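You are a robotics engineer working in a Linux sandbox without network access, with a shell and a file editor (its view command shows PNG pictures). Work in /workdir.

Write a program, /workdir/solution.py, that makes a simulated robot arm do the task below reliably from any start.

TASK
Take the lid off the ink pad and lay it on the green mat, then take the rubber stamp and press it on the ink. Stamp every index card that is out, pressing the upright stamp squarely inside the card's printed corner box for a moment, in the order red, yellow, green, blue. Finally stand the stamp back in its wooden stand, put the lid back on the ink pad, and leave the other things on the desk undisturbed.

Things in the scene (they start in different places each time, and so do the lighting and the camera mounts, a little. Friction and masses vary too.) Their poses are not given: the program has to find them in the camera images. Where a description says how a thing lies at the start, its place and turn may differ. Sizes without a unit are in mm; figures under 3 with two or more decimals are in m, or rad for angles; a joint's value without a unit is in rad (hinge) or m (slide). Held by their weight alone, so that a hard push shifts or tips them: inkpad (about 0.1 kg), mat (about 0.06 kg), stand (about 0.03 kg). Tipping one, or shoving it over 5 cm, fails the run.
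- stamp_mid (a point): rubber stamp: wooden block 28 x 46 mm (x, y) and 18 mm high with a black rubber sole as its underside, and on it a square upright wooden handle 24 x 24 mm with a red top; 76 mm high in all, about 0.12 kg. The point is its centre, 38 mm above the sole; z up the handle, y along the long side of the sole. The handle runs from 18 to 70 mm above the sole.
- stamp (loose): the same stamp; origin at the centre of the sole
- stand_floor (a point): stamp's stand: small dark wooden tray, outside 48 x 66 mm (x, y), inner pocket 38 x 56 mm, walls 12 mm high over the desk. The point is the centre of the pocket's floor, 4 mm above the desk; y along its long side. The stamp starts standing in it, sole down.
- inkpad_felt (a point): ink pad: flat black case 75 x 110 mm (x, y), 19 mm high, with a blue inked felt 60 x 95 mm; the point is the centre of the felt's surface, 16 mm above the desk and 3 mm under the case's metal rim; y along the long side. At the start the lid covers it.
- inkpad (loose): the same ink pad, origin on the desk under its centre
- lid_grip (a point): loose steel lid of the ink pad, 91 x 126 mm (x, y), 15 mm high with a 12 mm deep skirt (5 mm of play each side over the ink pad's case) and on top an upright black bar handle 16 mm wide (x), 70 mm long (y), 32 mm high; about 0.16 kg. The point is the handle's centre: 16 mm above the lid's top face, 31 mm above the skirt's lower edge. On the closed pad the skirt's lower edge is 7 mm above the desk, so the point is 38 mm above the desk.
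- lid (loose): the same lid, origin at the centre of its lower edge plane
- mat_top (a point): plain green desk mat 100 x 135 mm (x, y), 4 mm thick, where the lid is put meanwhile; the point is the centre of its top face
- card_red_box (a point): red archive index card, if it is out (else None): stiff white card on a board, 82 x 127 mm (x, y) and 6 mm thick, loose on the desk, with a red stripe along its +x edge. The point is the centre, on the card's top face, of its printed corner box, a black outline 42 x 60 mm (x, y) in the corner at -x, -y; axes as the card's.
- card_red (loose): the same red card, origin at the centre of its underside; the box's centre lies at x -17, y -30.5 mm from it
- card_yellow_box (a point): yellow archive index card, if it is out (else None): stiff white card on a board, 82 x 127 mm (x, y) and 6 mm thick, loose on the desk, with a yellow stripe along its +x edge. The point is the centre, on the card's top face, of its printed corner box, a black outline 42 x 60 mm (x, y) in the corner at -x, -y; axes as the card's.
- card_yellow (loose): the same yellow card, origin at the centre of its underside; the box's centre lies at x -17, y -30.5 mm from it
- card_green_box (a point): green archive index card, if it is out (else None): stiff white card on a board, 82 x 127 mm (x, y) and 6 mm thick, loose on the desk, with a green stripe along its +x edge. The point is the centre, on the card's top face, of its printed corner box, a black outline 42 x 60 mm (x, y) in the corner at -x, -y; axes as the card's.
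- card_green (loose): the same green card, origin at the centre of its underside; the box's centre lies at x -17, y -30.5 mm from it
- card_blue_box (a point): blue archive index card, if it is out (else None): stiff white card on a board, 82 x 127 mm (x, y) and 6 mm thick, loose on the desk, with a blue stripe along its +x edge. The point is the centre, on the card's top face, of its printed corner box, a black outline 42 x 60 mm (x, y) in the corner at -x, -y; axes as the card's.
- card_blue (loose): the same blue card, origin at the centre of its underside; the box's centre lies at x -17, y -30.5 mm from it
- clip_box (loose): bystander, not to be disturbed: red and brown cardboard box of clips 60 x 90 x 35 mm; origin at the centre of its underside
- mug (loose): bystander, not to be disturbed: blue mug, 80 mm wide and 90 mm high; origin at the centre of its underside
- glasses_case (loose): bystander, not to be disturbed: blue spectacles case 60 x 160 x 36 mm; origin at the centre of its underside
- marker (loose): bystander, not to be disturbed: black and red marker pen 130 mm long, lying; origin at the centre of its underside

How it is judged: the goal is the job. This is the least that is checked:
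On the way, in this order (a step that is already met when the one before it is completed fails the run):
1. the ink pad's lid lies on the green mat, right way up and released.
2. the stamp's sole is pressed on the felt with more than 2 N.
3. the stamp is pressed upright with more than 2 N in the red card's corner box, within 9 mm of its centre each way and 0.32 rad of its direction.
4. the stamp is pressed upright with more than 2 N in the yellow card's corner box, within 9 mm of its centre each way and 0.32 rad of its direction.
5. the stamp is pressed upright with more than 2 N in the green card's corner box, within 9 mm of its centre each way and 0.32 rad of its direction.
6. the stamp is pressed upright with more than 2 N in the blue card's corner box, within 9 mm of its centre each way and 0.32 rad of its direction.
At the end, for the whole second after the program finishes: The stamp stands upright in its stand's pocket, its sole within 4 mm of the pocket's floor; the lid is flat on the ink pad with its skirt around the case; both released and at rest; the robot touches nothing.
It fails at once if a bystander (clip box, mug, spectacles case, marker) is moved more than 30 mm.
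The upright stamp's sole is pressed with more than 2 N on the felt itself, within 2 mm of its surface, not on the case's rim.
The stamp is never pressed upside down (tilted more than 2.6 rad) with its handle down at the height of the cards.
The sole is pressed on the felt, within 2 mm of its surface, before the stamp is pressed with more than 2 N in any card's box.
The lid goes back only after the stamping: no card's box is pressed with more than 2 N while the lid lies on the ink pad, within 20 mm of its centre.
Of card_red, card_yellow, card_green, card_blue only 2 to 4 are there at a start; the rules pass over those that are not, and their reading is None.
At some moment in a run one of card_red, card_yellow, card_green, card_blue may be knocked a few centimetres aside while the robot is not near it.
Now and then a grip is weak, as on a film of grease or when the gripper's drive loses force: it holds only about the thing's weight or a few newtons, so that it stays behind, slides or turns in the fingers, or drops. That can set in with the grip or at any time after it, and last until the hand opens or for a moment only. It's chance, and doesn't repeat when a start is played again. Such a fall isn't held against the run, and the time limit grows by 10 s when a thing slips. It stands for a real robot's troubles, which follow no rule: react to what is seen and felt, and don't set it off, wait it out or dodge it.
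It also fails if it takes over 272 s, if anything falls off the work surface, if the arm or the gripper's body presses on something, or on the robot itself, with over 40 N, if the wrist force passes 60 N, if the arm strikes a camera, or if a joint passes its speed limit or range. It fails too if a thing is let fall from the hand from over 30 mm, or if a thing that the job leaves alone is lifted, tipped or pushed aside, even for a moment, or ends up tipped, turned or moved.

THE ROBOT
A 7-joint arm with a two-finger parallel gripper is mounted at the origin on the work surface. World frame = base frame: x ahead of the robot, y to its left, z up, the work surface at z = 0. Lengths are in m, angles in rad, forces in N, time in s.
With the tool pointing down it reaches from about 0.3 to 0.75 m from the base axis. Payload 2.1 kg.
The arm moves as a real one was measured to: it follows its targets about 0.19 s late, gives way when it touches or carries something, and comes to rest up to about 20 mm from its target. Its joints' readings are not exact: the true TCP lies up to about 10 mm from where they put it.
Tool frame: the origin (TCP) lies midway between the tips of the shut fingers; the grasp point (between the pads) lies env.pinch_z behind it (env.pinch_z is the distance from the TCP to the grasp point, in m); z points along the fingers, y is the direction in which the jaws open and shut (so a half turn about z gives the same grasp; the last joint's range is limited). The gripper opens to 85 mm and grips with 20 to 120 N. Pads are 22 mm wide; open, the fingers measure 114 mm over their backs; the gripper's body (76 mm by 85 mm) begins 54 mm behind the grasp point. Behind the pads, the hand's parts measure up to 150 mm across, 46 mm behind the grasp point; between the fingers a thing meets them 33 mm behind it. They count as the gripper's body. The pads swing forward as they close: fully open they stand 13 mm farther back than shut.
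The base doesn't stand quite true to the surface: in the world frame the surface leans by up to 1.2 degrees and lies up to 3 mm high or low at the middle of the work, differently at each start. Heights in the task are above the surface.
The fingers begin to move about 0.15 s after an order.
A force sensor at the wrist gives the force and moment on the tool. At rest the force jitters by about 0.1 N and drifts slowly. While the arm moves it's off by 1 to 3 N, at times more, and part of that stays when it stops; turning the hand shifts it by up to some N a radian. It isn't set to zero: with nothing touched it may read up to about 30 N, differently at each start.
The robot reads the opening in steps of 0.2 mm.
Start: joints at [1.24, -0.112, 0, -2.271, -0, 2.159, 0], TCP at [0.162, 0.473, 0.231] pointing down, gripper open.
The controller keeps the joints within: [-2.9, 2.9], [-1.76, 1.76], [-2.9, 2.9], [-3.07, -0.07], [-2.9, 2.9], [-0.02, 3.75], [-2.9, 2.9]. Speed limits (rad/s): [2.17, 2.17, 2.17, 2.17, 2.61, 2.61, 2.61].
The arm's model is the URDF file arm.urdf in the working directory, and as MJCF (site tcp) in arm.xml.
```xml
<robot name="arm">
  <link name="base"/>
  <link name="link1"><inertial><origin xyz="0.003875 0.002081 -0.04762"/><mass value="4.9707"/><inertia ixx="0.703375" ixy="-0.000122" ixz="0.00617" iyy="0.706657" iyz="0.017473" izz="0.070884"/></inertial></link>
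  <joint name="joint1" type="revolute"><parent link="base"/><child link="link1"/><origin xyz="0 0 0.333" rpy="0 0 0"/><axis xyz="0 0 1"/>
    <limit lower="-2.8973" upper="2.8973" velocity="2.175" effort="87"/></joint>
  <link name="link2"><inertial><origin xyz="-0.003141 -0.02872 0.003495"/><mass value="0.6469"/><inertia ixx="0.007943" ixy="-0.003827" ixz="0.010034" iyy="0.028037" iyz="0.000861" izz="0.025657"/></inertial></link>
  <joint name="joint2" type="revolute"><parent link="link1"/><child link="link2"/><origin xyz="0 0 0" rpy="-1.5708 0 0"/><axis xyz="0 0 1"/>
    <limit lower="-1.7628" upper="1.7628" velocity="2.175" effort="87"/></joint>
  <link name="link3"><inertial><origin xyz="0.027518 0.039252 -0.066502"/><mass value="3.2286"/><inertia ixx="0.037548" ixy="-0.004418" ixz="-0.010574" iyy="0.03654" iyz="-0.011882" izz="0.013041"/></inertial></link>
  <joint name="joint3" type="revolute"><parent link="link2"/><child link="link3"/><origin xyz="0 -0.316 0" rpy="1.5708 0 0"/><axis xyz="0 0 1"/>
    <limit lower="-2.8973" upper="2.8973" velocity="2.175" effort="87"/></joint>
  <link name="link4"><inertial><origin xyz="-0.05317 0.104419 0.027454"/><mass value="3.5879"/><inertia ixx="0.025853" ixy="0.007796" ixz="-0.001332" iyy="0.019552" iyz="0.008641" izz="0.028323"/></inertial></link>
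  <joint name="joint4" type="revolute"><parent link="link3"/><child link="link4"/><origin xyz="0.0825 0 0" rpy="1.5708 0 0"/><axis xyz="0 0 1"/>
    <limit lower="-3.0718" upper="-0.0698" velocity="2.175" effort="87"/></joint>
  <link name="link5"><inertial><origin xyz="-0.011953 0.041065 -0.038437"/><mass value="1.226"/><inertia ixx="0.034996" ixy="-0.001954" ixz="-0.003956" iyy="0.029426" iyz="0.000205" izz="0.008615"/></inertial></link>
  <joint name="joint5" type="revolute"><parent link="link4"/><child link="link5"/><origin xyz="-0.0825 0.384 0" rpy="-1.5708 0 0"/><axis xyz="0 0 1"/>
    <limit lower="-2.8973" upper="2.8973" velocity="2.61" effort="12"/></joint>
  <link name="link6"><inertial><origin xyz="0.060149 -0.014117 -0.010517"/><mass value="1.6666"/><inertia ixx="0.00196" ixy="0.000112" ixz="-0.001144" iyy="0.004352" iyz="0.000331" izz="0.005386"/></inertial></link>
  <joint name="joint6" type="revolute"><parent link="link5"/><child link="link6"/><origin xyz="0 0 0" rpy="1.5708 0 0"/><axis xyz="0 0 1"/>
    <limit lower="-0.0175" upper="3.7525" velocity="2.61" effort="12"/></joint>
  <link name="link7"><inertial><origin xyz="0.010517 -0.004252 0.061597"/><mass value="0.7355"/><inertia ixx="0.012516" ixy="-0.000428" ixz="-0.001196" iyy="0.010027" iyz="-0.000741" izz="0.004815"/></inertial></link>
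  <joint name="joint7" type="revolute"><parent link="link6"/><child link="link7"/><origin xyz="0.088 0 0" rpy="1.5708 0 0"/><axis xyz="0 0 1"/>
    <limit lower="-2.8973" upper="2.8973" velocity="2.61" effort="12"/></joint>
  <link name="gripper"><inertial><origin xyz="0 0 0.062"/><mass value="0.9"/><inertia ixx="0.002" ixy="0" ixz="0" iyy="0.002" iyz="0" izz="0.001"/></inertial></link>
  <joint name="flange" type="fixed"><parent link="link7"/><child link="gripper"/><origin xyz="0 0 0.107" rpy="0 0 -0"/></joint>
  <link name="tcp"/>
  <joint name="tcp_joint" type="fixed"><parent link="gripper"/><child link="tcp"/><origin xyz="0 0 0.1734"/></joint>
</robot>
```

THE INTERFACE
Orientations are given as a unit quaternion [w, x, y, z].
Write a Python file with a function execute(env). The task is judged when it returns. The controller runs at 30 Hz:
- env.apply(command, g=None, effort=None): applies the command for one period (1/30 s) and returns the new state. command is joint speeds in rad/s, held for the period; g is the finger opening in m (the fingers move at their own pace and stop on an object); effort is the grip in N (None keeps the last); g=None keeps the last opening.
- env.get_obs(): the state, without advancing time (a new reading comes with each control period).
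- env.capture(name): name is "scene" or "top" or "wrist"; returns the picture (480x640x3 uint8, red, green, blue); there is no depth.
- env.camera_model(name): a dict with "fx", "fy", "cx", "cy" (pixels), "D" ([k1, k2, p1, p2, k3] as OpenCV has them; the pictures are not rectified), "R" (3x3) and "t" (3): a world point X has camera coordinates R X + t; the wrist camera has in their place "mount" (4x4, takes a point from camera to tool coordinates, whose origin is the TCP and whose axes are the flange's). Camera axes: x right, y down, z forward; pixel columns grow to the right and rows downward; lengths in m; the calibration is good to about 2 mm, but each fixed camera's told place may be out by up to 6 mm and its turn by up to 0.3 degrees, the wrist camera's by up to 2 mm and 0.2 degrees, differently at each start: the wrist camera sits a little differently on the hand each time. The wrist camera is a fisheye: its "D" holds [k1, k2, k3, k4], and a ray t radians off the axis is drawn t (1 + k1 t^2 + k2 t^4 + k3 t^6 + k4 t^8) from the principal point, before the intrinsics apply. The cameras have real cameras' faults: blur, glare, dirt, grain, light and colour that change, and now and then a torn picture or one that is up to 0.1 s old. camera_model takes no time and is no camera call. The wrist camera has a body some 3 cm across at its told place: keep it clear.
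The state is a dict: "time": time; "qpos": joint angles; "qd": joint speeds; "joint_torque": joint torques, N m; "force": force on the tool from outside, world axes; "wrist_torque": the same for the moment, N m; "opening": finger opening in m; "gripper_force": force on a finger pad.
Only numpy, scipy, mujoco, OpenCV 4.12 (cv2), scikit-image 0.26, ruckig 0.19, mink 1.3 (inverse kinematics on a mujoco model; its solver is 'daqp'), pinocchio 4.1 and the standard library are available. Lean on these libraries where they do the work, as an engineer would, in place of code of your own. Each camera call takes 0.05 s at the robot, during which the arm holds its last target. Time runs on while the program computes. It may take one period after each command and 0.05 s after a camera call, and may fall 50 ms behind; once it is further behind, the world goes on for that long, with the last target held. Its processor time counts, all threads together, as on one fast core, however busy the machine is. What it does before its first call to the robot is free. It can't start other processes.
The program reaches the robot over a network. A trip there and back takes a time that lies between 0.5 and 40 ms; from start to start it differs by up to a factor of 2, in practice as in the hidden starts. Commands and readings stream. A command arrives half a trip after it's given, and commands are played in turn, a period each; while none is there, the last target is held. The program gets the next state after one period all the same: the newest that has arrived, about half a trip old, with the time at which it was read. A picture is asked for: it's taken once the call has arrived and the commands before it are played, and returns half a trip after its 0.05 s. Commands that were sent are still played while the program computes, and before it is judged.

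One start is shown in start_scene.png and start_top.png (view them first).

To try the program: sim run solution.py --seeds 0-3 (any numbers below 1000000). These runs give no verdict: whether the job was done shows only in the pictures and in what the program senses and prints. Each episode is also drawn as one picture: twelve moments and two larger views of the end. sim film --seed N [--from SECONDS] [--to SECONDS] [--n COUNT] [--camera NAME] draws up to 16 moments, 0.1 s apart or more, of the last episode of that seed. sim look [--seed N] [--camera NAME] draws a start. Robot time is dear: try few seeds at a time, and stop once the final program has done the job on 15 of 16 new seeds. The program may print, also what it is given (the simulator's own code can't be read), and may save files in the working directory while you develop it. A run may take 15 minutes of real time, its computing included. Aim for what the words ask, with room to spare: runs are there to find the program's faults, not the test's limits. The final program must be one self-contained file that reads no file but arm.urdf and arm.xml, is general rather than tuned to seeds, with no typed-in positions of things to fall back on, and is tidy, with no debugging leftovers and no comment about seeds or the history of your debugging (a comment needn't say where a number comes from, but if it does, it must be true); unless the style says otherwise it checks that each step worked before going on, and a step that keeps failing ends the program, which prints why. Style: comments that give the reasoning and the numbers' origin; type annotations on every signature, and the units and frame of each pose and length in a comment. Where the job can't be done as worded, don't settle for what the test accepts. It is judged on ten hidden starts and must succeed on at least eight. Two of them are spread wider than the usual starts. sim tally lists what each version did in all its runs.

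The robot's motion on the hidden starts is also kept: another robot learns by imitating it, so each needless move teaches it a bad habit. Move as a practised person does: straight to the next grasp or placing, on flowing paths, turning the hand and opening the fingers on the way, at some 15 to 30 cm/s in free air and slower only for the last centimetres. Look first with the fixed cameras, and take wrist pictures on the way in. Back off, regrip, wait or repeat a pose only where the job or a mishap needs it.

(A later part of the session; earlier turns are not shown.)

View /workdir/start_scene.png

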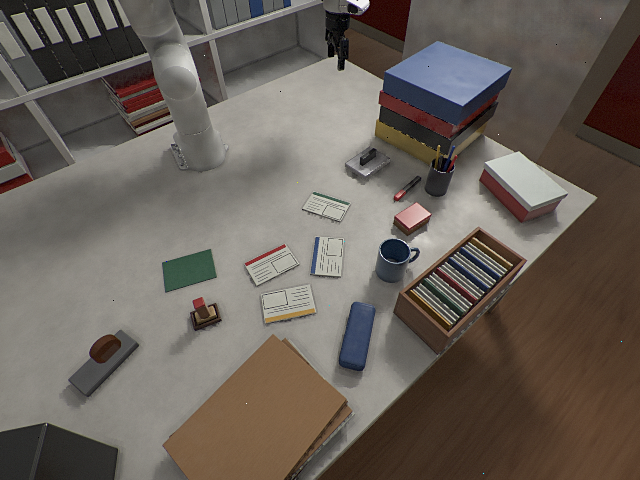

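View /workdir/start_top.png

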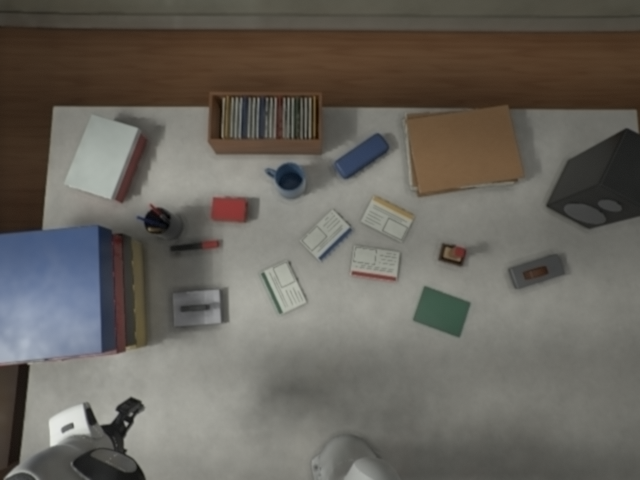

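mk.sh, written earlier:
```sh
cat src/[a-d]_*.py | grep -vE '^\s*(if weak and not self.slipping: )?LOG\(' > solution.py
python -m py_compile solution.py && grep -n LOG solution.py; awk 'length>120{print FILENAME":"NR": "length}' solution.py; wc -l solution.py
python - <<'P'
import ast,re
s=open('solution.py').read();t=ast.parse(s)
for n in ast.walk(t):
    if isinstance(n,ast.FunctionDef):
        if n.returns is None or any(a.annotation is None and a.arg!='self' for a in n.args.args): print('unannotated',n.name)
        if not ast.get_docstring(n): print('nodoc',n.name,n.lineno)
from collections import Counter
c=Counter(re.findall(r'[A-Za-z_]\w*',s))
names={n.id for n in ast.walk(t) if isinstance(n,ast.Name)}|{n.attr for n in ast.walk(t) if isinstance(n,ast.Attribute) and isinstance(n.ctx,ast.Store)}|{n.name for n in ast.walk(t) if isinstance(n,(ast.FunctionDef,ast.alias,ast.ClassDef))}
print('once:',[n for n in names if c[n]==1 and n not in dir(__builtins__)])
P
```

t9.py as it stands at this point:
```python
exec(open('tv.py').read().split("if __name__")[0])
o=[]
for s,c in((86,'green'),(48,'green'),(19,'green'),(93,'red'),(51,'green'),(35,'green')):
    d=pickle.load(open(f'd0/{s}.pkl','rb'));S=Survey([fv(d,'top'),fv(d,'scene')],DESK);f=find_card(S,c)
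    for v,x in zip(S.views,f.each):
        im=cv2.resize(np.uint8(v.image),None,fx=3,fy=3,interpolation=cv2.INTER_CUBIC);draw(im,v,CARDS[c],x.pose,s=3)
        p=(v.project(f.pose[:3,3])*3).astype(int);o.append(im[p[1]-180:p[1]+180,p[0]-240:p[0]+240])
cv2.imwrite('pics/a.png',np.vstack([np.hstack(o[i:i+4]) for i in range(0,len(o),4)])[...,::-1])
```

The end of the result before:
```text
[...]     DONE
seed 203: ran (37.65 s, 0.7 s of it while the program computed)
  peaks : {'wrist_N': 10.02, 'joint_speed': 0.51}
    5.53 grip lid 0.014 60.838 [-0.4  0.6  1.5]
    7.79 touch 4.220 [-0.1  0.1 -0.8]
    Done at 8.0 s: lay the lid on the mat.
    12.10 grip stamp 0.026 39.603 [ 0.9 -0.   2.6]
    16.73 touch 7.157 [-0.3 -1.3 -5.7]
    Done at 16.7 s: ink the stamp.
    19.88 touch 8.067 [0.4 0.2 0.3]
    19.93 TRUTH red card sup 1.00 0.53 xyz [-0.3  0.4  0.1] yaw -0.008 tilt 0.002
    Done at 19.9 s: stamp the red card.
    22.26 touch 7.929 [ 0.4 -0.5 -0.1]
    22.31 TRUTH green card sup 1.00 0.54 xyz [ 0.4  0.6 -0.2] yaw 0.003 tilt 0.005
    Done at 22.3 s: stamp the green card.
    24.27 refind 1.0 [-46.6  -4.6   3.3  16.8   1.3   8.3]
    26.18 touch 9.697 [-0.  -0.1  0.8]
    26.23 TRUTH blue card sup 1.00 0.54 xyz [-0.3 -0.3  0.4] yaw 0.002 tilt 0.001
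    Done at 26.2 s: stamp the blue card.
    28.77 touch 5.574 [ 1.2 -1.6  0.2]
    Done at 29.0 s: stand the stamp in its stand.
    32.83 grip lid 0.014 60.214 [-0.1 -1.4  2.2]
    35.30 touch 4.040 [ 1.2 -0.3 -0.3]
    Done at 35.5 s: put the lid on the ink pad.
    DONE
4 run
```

```bash
cd /workdir && export OMP_NUM_THREADS=1 && sh mk.sh; cat > fin.sh <<'E'
sim run solution.py --seeds $1 > fin_$1.txt 2>&1
python - fin_$1.txt <<'P'
import sys,re,cv2,numpy as np
t=open(sys.argv[1]).read()
for b in re.split(r'(?m)^(?=seed \d+: )',t):
    if not b.strip(): continue
    L=b.splitlines();print(L[0][:170],re.search(r'\{.*\}',b)[0]);print('   ',' | '.join(re.sub(r'Done at ([\d.]+) s: (.*)\.',lambda m:m[1]+' '+' '.join(m[2].split()[-2:]),l.strip()) for l in L[3:] if l.startswith('    ')))
ims=[cv2.imread(p)[675:] for p in re.findall(r'picture: (\S+)',t)]
cv2.imwrite('pics/a.png',np.vstack(ims))
P
E
sh fin.sh 300-303
```

View /workdir/pics/a.png

```text
1638 solution.py
once: ['max_velocity', 'control_interface', 'max_acceleration', 'target_velocity', 'target_position', 'annotations', 'numpy', 'synchronization', 'max_jerk', 'execute']
seed 300: ran (36.75 s, 0.38 s of it while the program computed) {'wrist_N': 11.61, 'joint_speed': 0.66}
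    5.8 the mat | 13.2 the stamp | 16.8 red card | 19.9 yellow card | 22.6 green card | 25.3 blue card | 28.1 its stand | 34.8 ink pad
seed 301: ran (38.08 s, 0.46 s of it while the program computed) {'wrist_N': 10.24, 'joint_speed': 0.62}
    5.7 the mat | 14.5 the stamp | 17.8 red card | 20.6 yellow card | 22.9 green card | 25.4 blue card | 28.4 its stand | 36.1 ink pad
seed 302: ran (31.25 s, 0.29 s of it while the program computed) {'wrist_N': 11.61, 'joint_speed': 0.54}
    8.1 the mat | 14.2 the stamp | 17.3 yellow card | 19.6 blue card | 22.6 its stand | 29.3 ink pad
seed 303: ran (38.65 s, 0.4 s of it while the program computed) {'wrist_N': 13.19, 'joint_speed': 0.66}
    5.4 the mat | 15.0 the stamp | 18.3 red card | 20.8 yellow card | 23.9 green card | 26.6 blue card | 29.8 its stand | 36.7 ink pad
```

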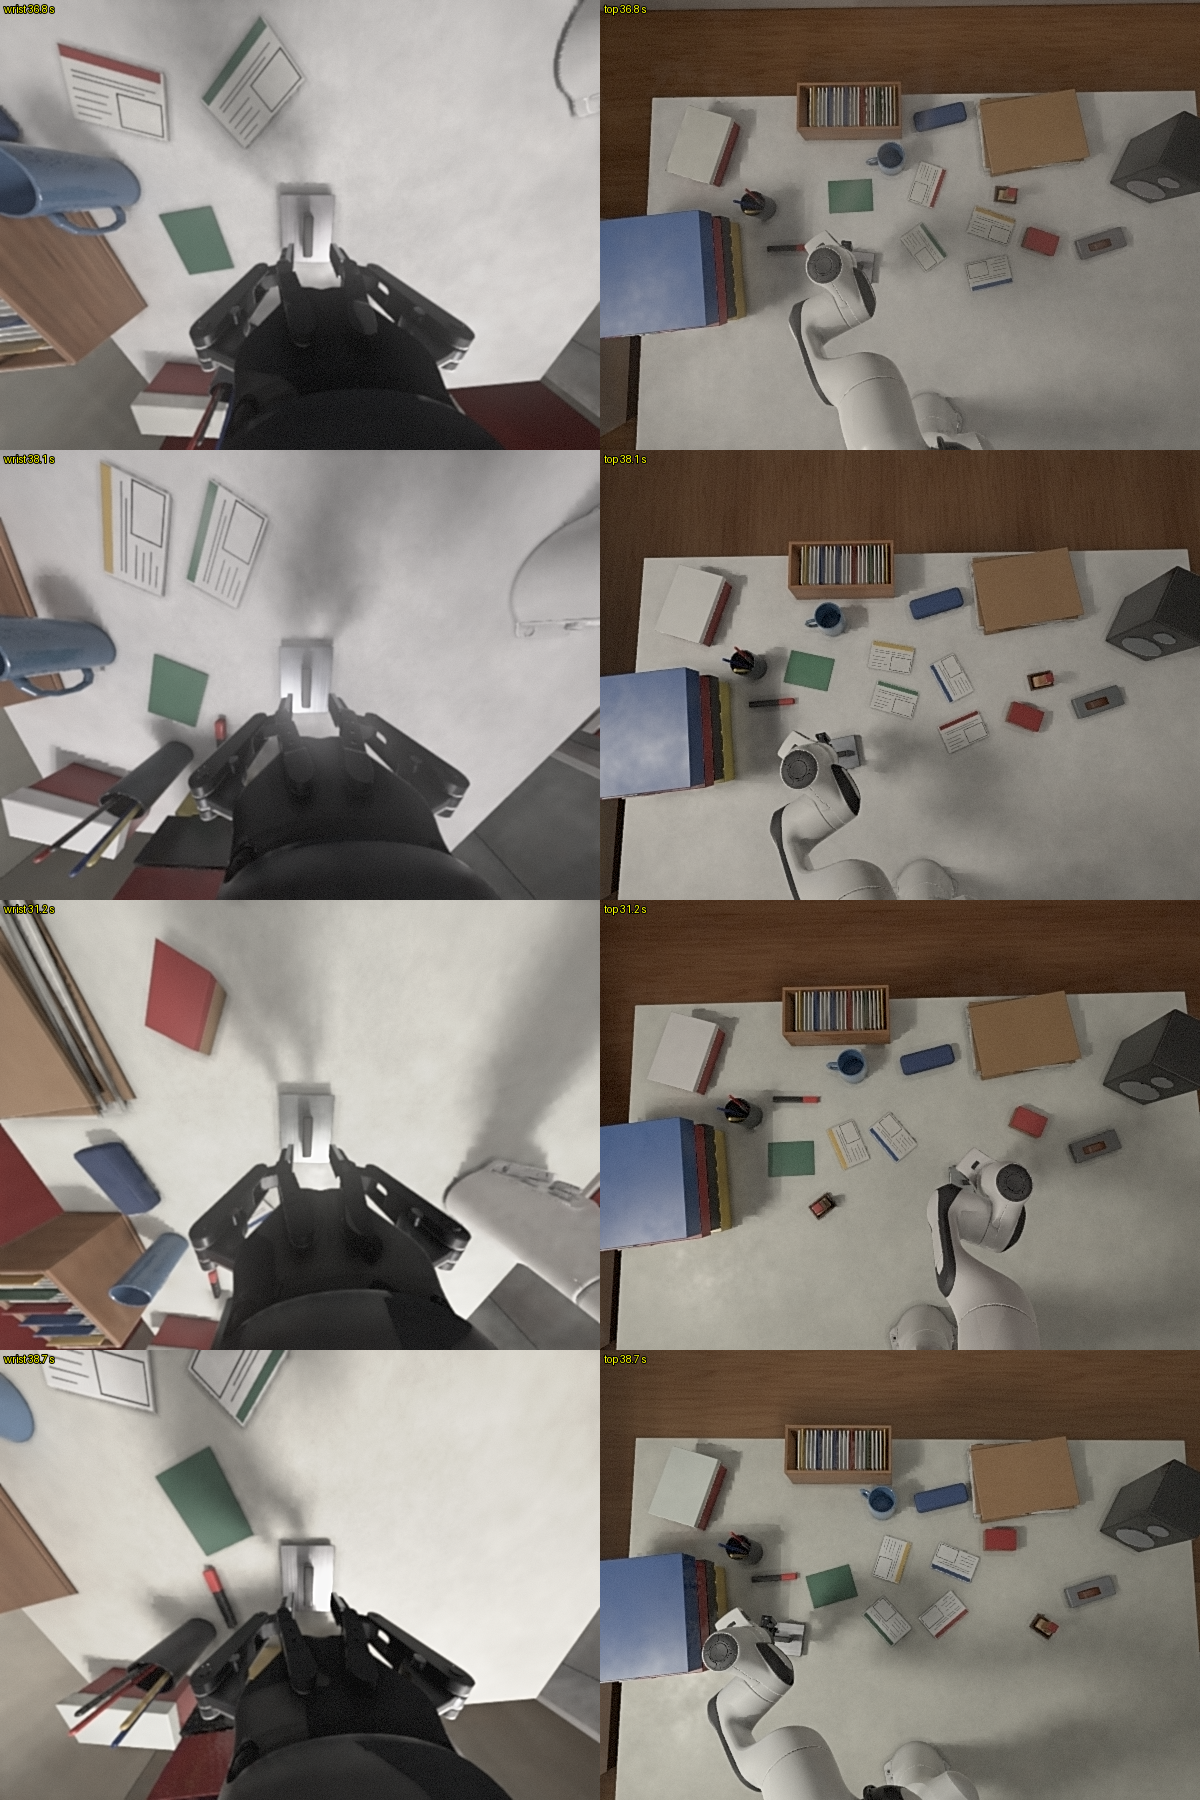

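```bash
cd /workdir && sh fin.sh 304-307
```

View /workdir/pics/a.png

```text
seed 304: ran (35.78 s, 0.47 s of it while the program computed) {'wrist_N': 9.93, 'joint_speed': 0.61}
    9.0 the mat | 16.2 the stamp | 18.6 red card | 21.1 yellow card | 23.8 green card | 26.8 its stand | 33.8 ink pad
seed 305: ran (43.14 s, 0.58 s of it while the program computed) {'wrist_N': 9.0, 'joint_speed': 0.48}
    7.5 the mat | 16.3 the stamp | 19.1 red card | Could not stamp the yellow card at 22.1 s; trying again. | 24.2 yellow card | 27.5 green card | 30.3 blue card | 33.1 its stand | The grip on the lid is weak at 37.8 s; gripping anew. | 41.2 ink pad
seed 306: ran (32.43 s, 0.42 s of it while the program computed) {'wrist_N': 9.87, 'joint_speed': 0.47}
    7.5 the mat | 14.7 the stamp | 17.8 green card | 20.5 blue card | 23.4 its stand | 30.4 ink pad
seed 307: ran (43.54 s, 0.62 s of it while the program computed) {'wrist_N': 14.67, 'joint_speed': 0.66}
    10.4 the mat | 18.6 the stamp | 20.9 red card | 23.7 yellow card | 27.1 green card | 31.9 its stand | 41.6 ink pad
```

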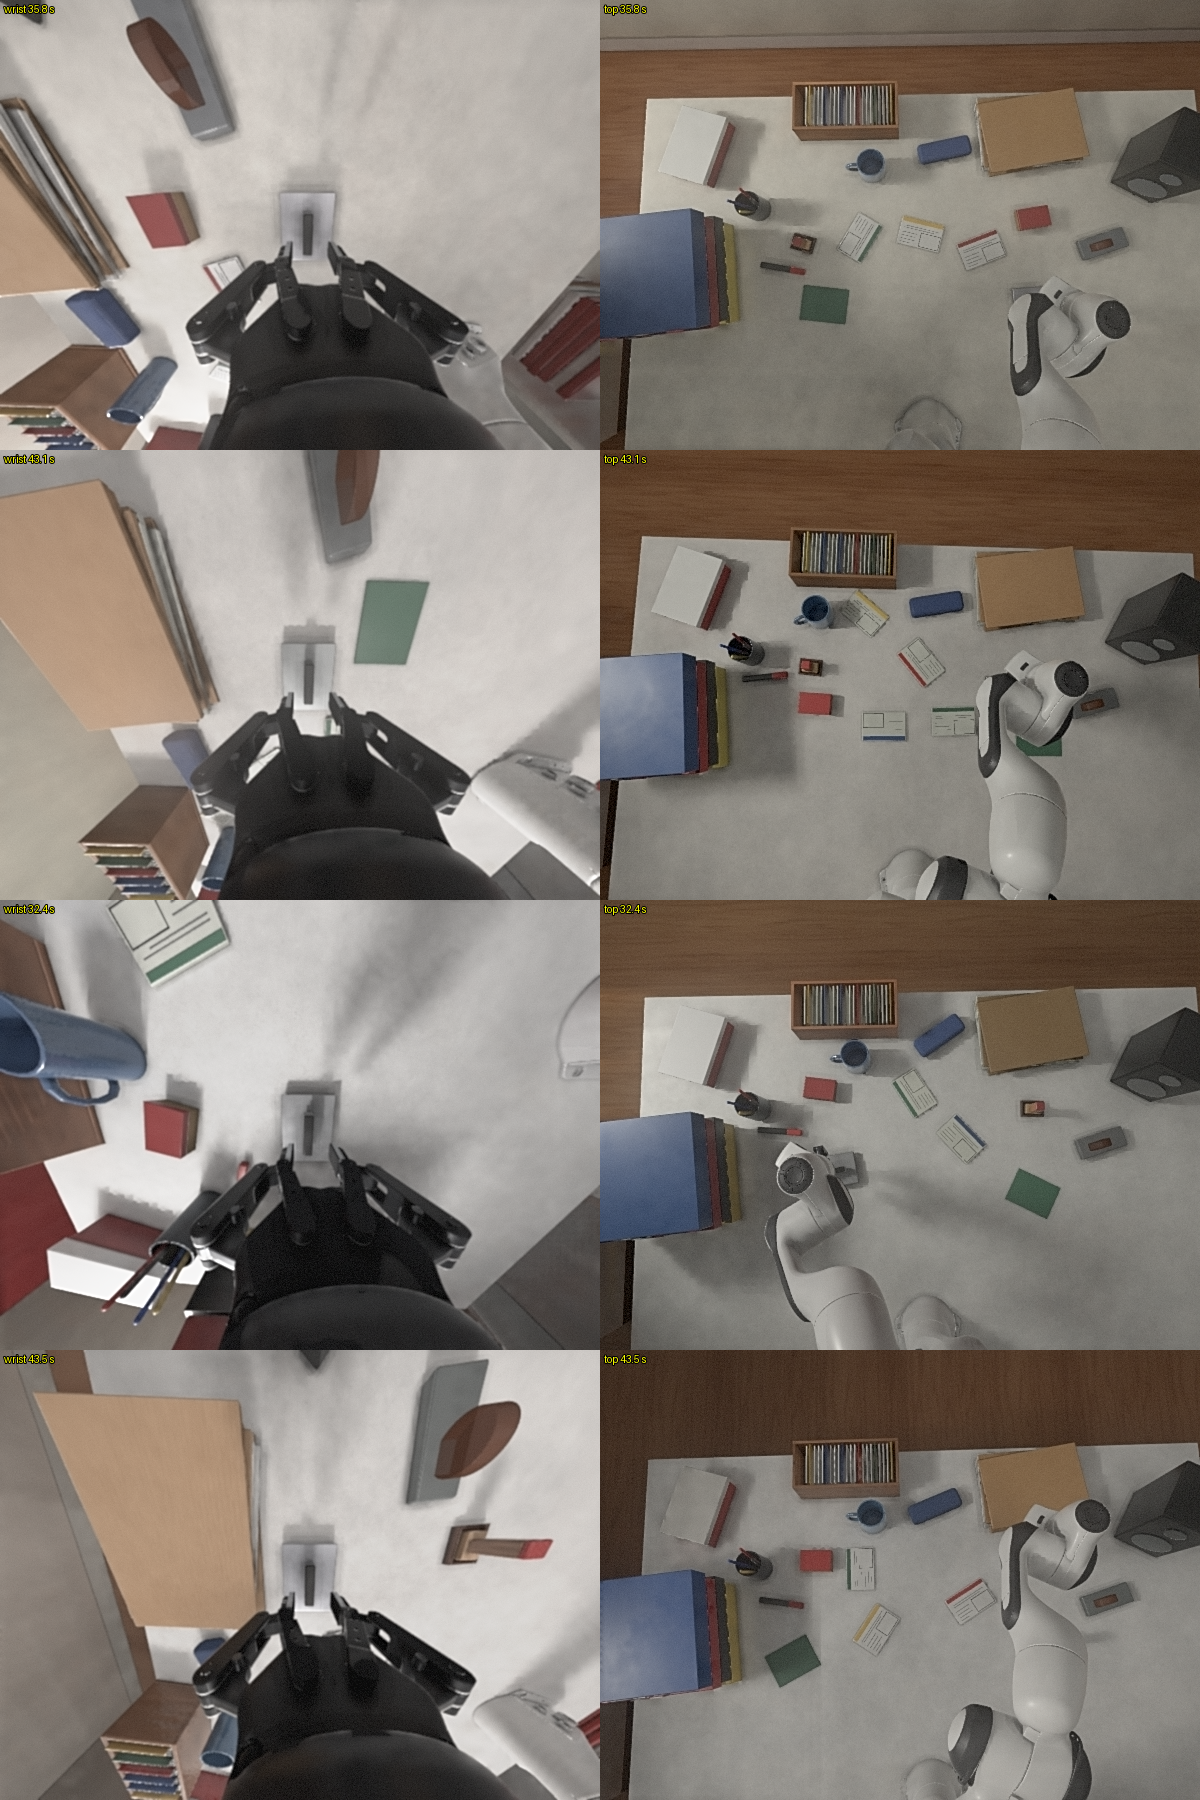

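```bash
cd /workdir && sim film --seed 305 --from 19 --to 24.25 --n 16 --camera wrist; cp "$(ls -t pics/part*305.png | head -1)" pics/b.png; sim tally | tail -4
```

View /workdir/pics/b.png

```text
picture: /workdir/pics/part_3_305.png
version 18, p2.py: 68 runs, on seeds 36-99,200-203; peak wrist force 0 N, highest fall 0 mm, largest shift of a thing to be left alone 0 mm
version 19, dev.py: 1 runs, on seeds 203; peak wrist force 10 N, highest fall 0 mm, largest shift of a thing to be left alone 0 mm
version 20, dev.py: 4 runs, on seeds 64,66,84,203; peak wrist force 13 N, highest fall 0 mm, largest shift of a thing to be left alone 0 mm
version 21, solution.py as it stands: 8 runs, on seeds 300-307; peak wrist force 15 N, highest fall 1 mm, largest shift of a thing to be left alone 0 mm
```

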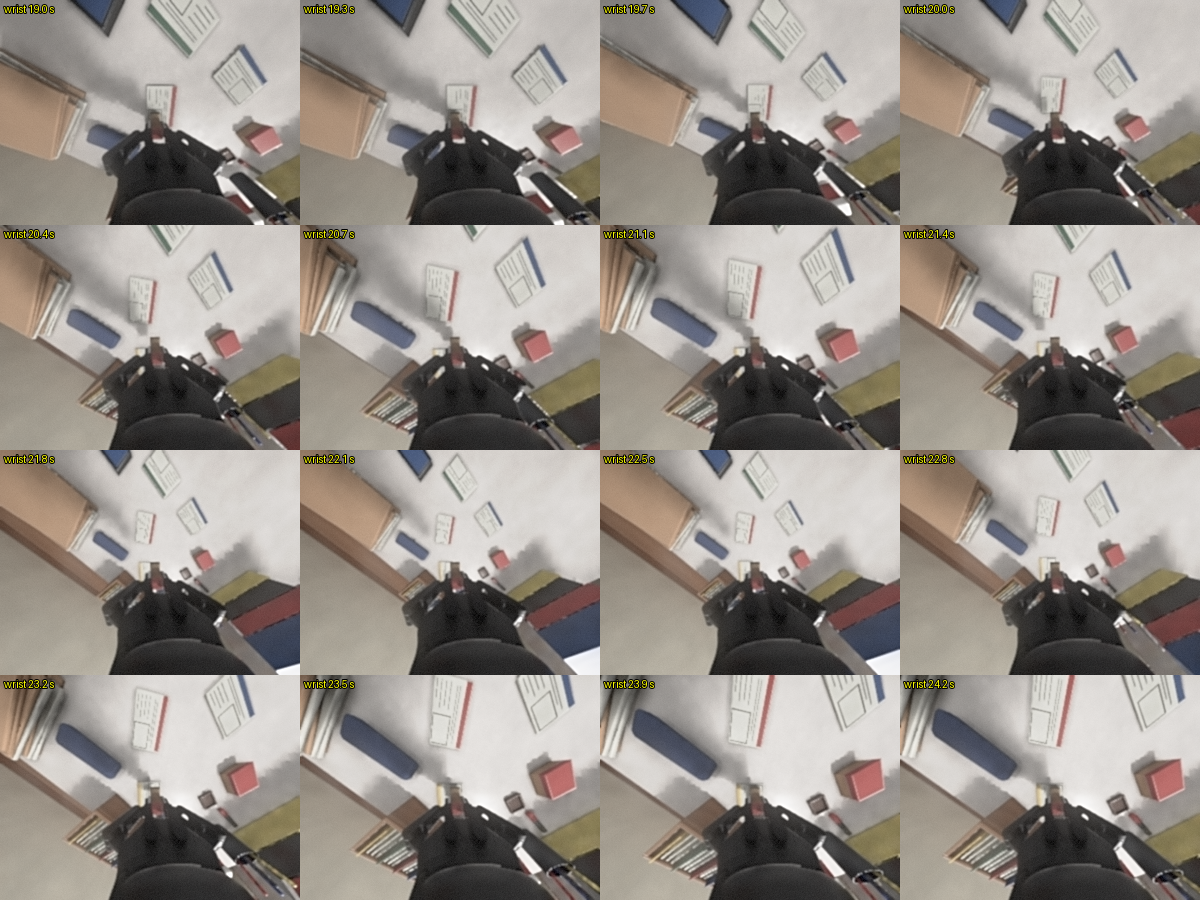

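```bash
cd /workdir && sh fin.sh 308-311; cp pics/a.png pics/c.png; sh fin.sh 312-315; sim look --seed 305 --camera top; sim tally | tail -1
```

View /workdir/pics/c.png

View /workdir/pics/a.png

```text
seed 308: ran (34.33 s, 0.36 s of it while the program computed) {'wrist_N': 12.03, 'joint_speed': 0.58}
    6.5 the mat | 12.9 the stamp | 16.1 red card | 18.8 yellow card | 21.7 green card | 25.2 its stand | 32.4 ink pad
seed 309: ran (38.63 s, 0.55 s of it while the program computed) {'wrist_N': 13.88, 'joint_speed': 0.57}
    7.9 the mat | 17.2 the stamp | 20.1 yellow card | 23.1 green card | 26.0 blue card | 29.8 its stand | 36.7 ink pad
seed 310: ran (36.66 s, 0.64 s of it while the program computed) {'wrist_N': 13.13, 'joint_speed': 0.63}
    6.8 the mat | 13.7 the stamp | 16.3 red card | 19.2 yellow card | 22.2 green card | 24.8 blue card | 27.9 its stand | 34.7 ink pad
seed 311: ran (40.65 s, 0.37 s of it while the program computed) {'wrist_N': 11.3, 'joint_speed': 0.51}
    6.0 the mat | 14.9 the stamp | 18.6 red card | 21.1 yellow card | 23.5 green card | 26.8 blue card | 31.2 its stand | 38.7 ink pad
seed 312: ran (39.17 s, 0.33 s of it while the program computed) {'wrist_N': 9.71, 'joint_speed': 0.47}
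    8.8 the mat | 15.4 the stamp | 18.9 red card | 21.7 yellow card | 24.5 green card | 27.5 blue card | 30.5 its stand | 37.2 ink pad
seed 313: ran (44.27 s, 0.32 s of it while the program computed) {'wrist_N': 9.61, 'joint_speed': 0.63}
    10.0 the mat | 17.3 the stamp | 21.5 red card | 24.5 yellow card | 28.0 green card | 31.0 blue card | 34.6 its stand | 42.3 ink pad
seed 314: ran (34.25 s, 0.63 s of it while the program computed) {'wrist_N': 10.14, 'joint_speed': 0.4}
    8.0 the mat | 16.1 the stamp | 19.6 red card | 22.0 green card | 24.8 its stand | 32.3 ink pad
seed 315: ran (39.92 s, 0.35 s of it while the program computed) {'wrist_N': 14.33, 'joint_speed': 0.63}
    9.7 the mat | 16.8 the stamp | 20.2 yellow card | 23.4 green card | 25.9 blue card | 28.9 its stand | 38.0 ink pad
picture: /workdir/pics/look_3.png
version 21, solution.py as it stands: 16 runs, on seeds 300-315; peak wrist force 15 N, highest fall 2 mm, largest shift of a thing to be left alone 7 mm
```

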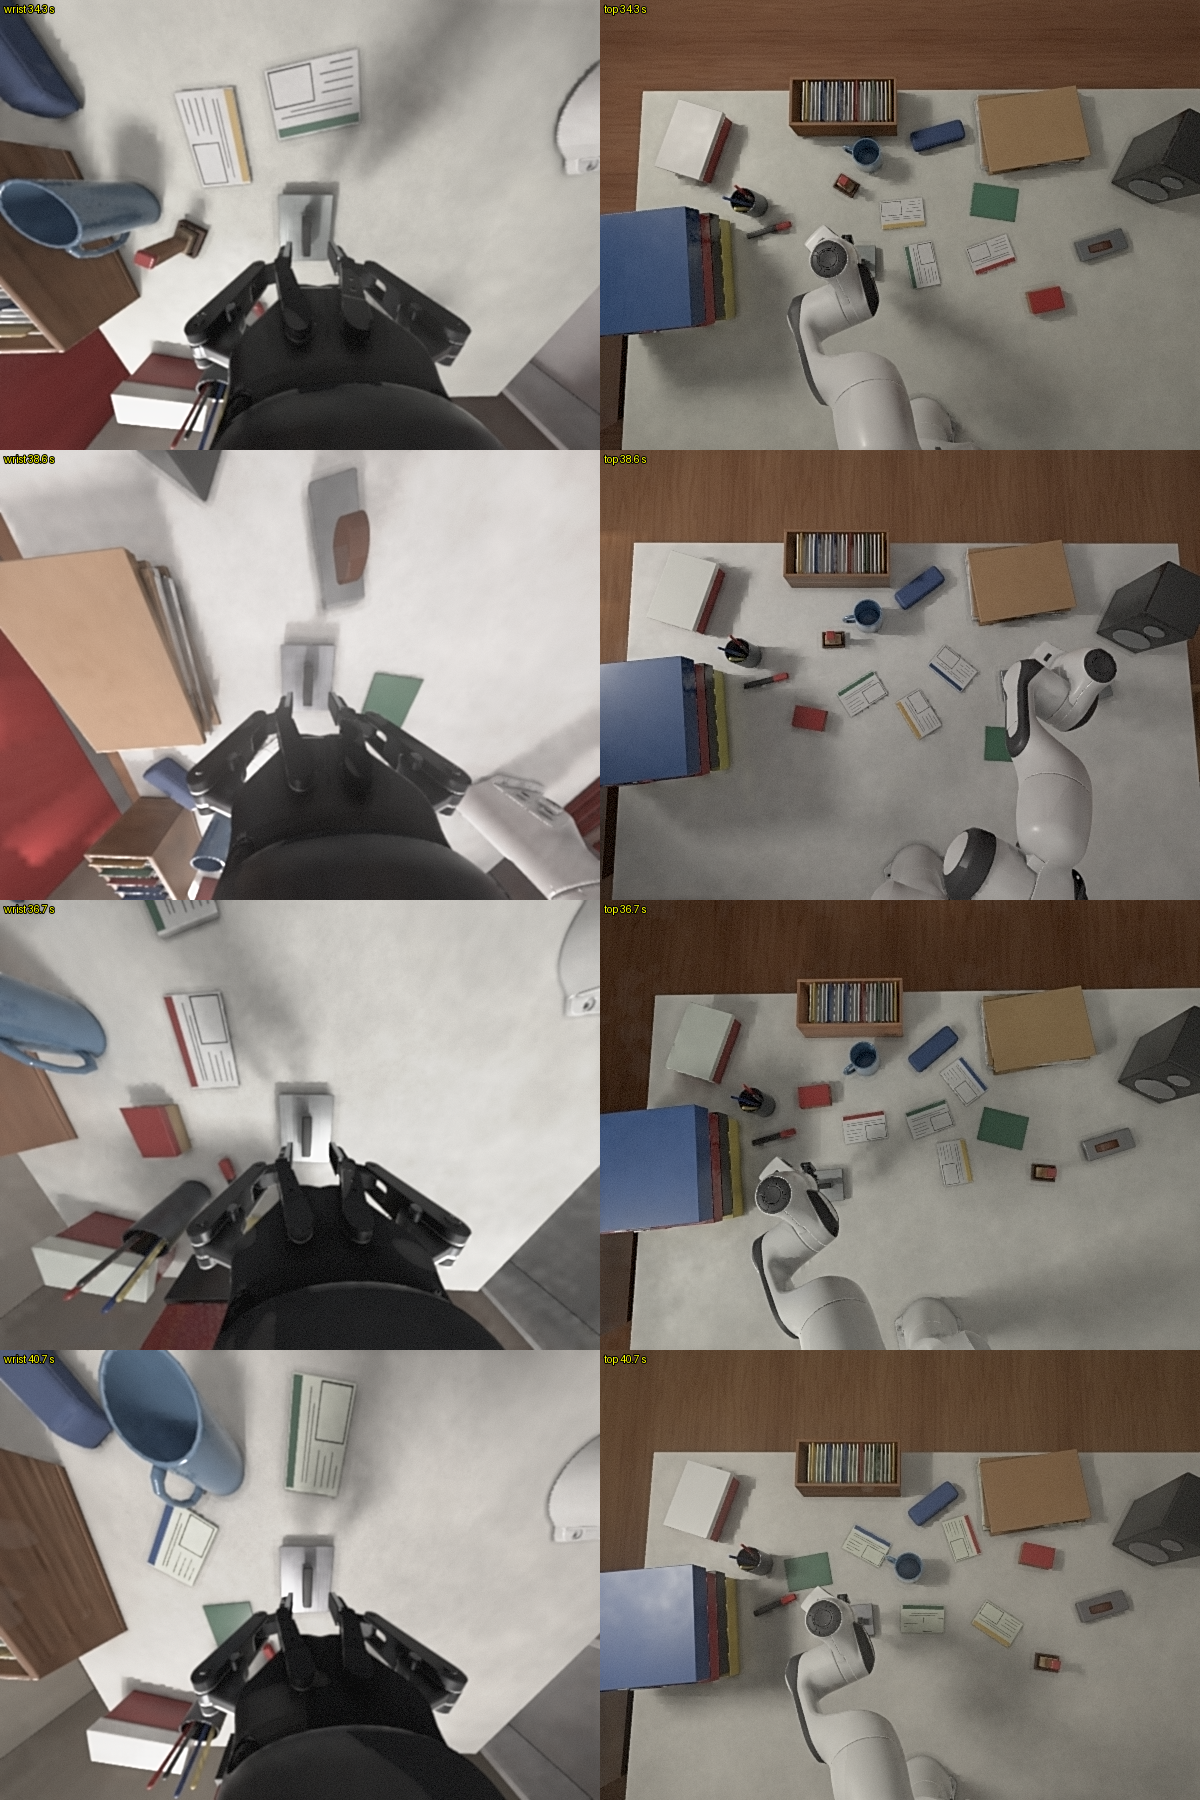

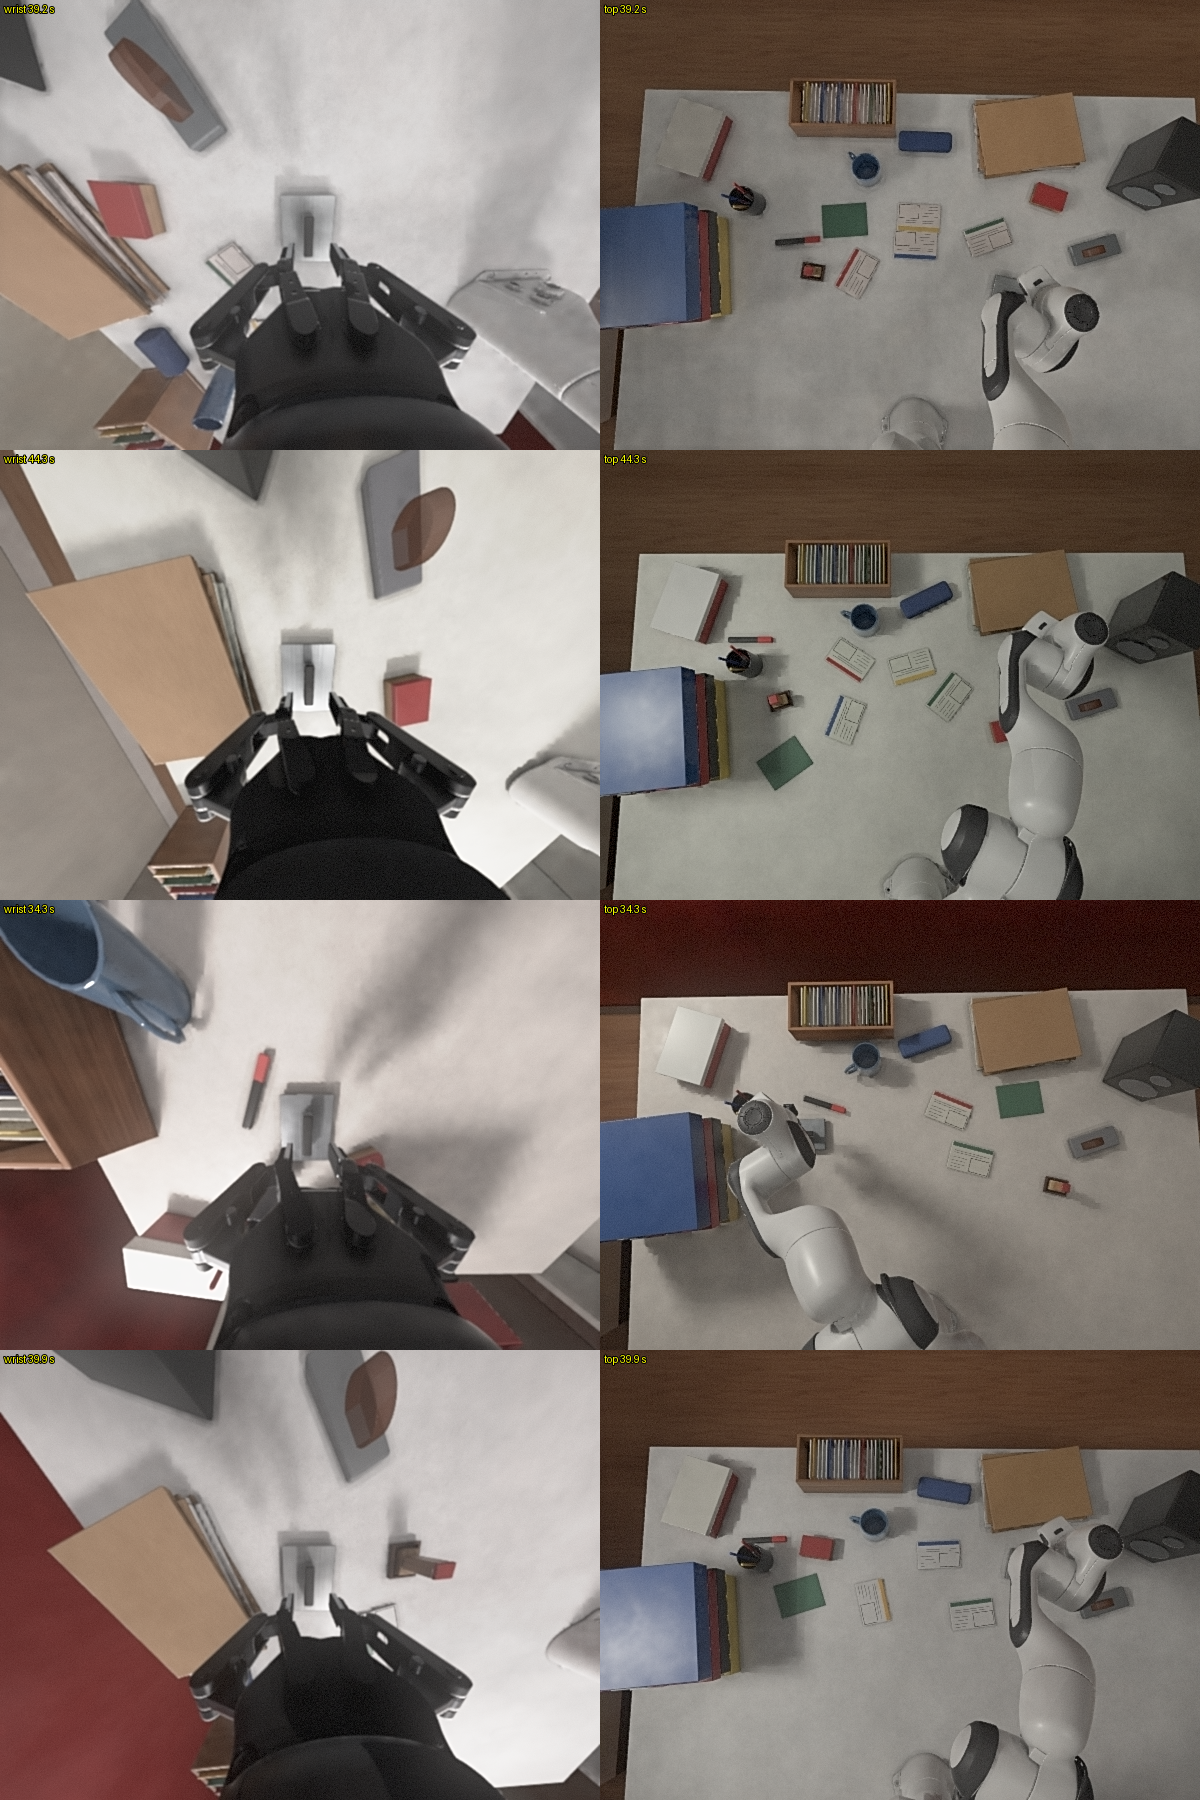

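```bash
cd /workdir && for s in 308 309 310 311 312 313 314 315; do sim film --seed $s --n 2 --camera top | sed 's/picture: //' > /tmp/p; cp $(cat /tmp/p) pics/se_$s.png; done; python - <<'E'
import cv2,numpy as np
o=[]
for s in range(308,316):
    im=cv2.imread(f'pics/se_{s}.png');print(im.shape);w=im.shape[1]//2;a,b=im[:,:w],im[:,w:2*w]
    g=lambda x:cv2.cvtColor(x,cv2.COLOR_BGR2GRAY)
    c=np.dstack([g(b),g(b),g(a)]);h=c.shape[0];c=c[int(h*.15):int(h*.75),int(w*.15):int(w*.9)];c=cv2.resize(c,(900,int(900*c.shape[0]/c.shape[1])),interpolation=cv2.INTER_CUBIC);c=cv2.convertScaleAbs(c,alpha=1.6);cv2.putText(c,str(s),(5,25),0,.8,(0,255,255),2);o.append(c)
cv2.imwrite('pics/a.png',np.vstack([np.hstack(o[i:i+2]) for i in range(0,8,2)]))
E
```

View /workdir/pics/a.png

```text
(450, 1200, 3)
(450, 1200, 3)
(450, 1200, 3)
(450, 1200, 3)
(450, 1200, 3)
(450, 1200, 3)
(450, 1200, 3)
(450, 1200, 3)
```

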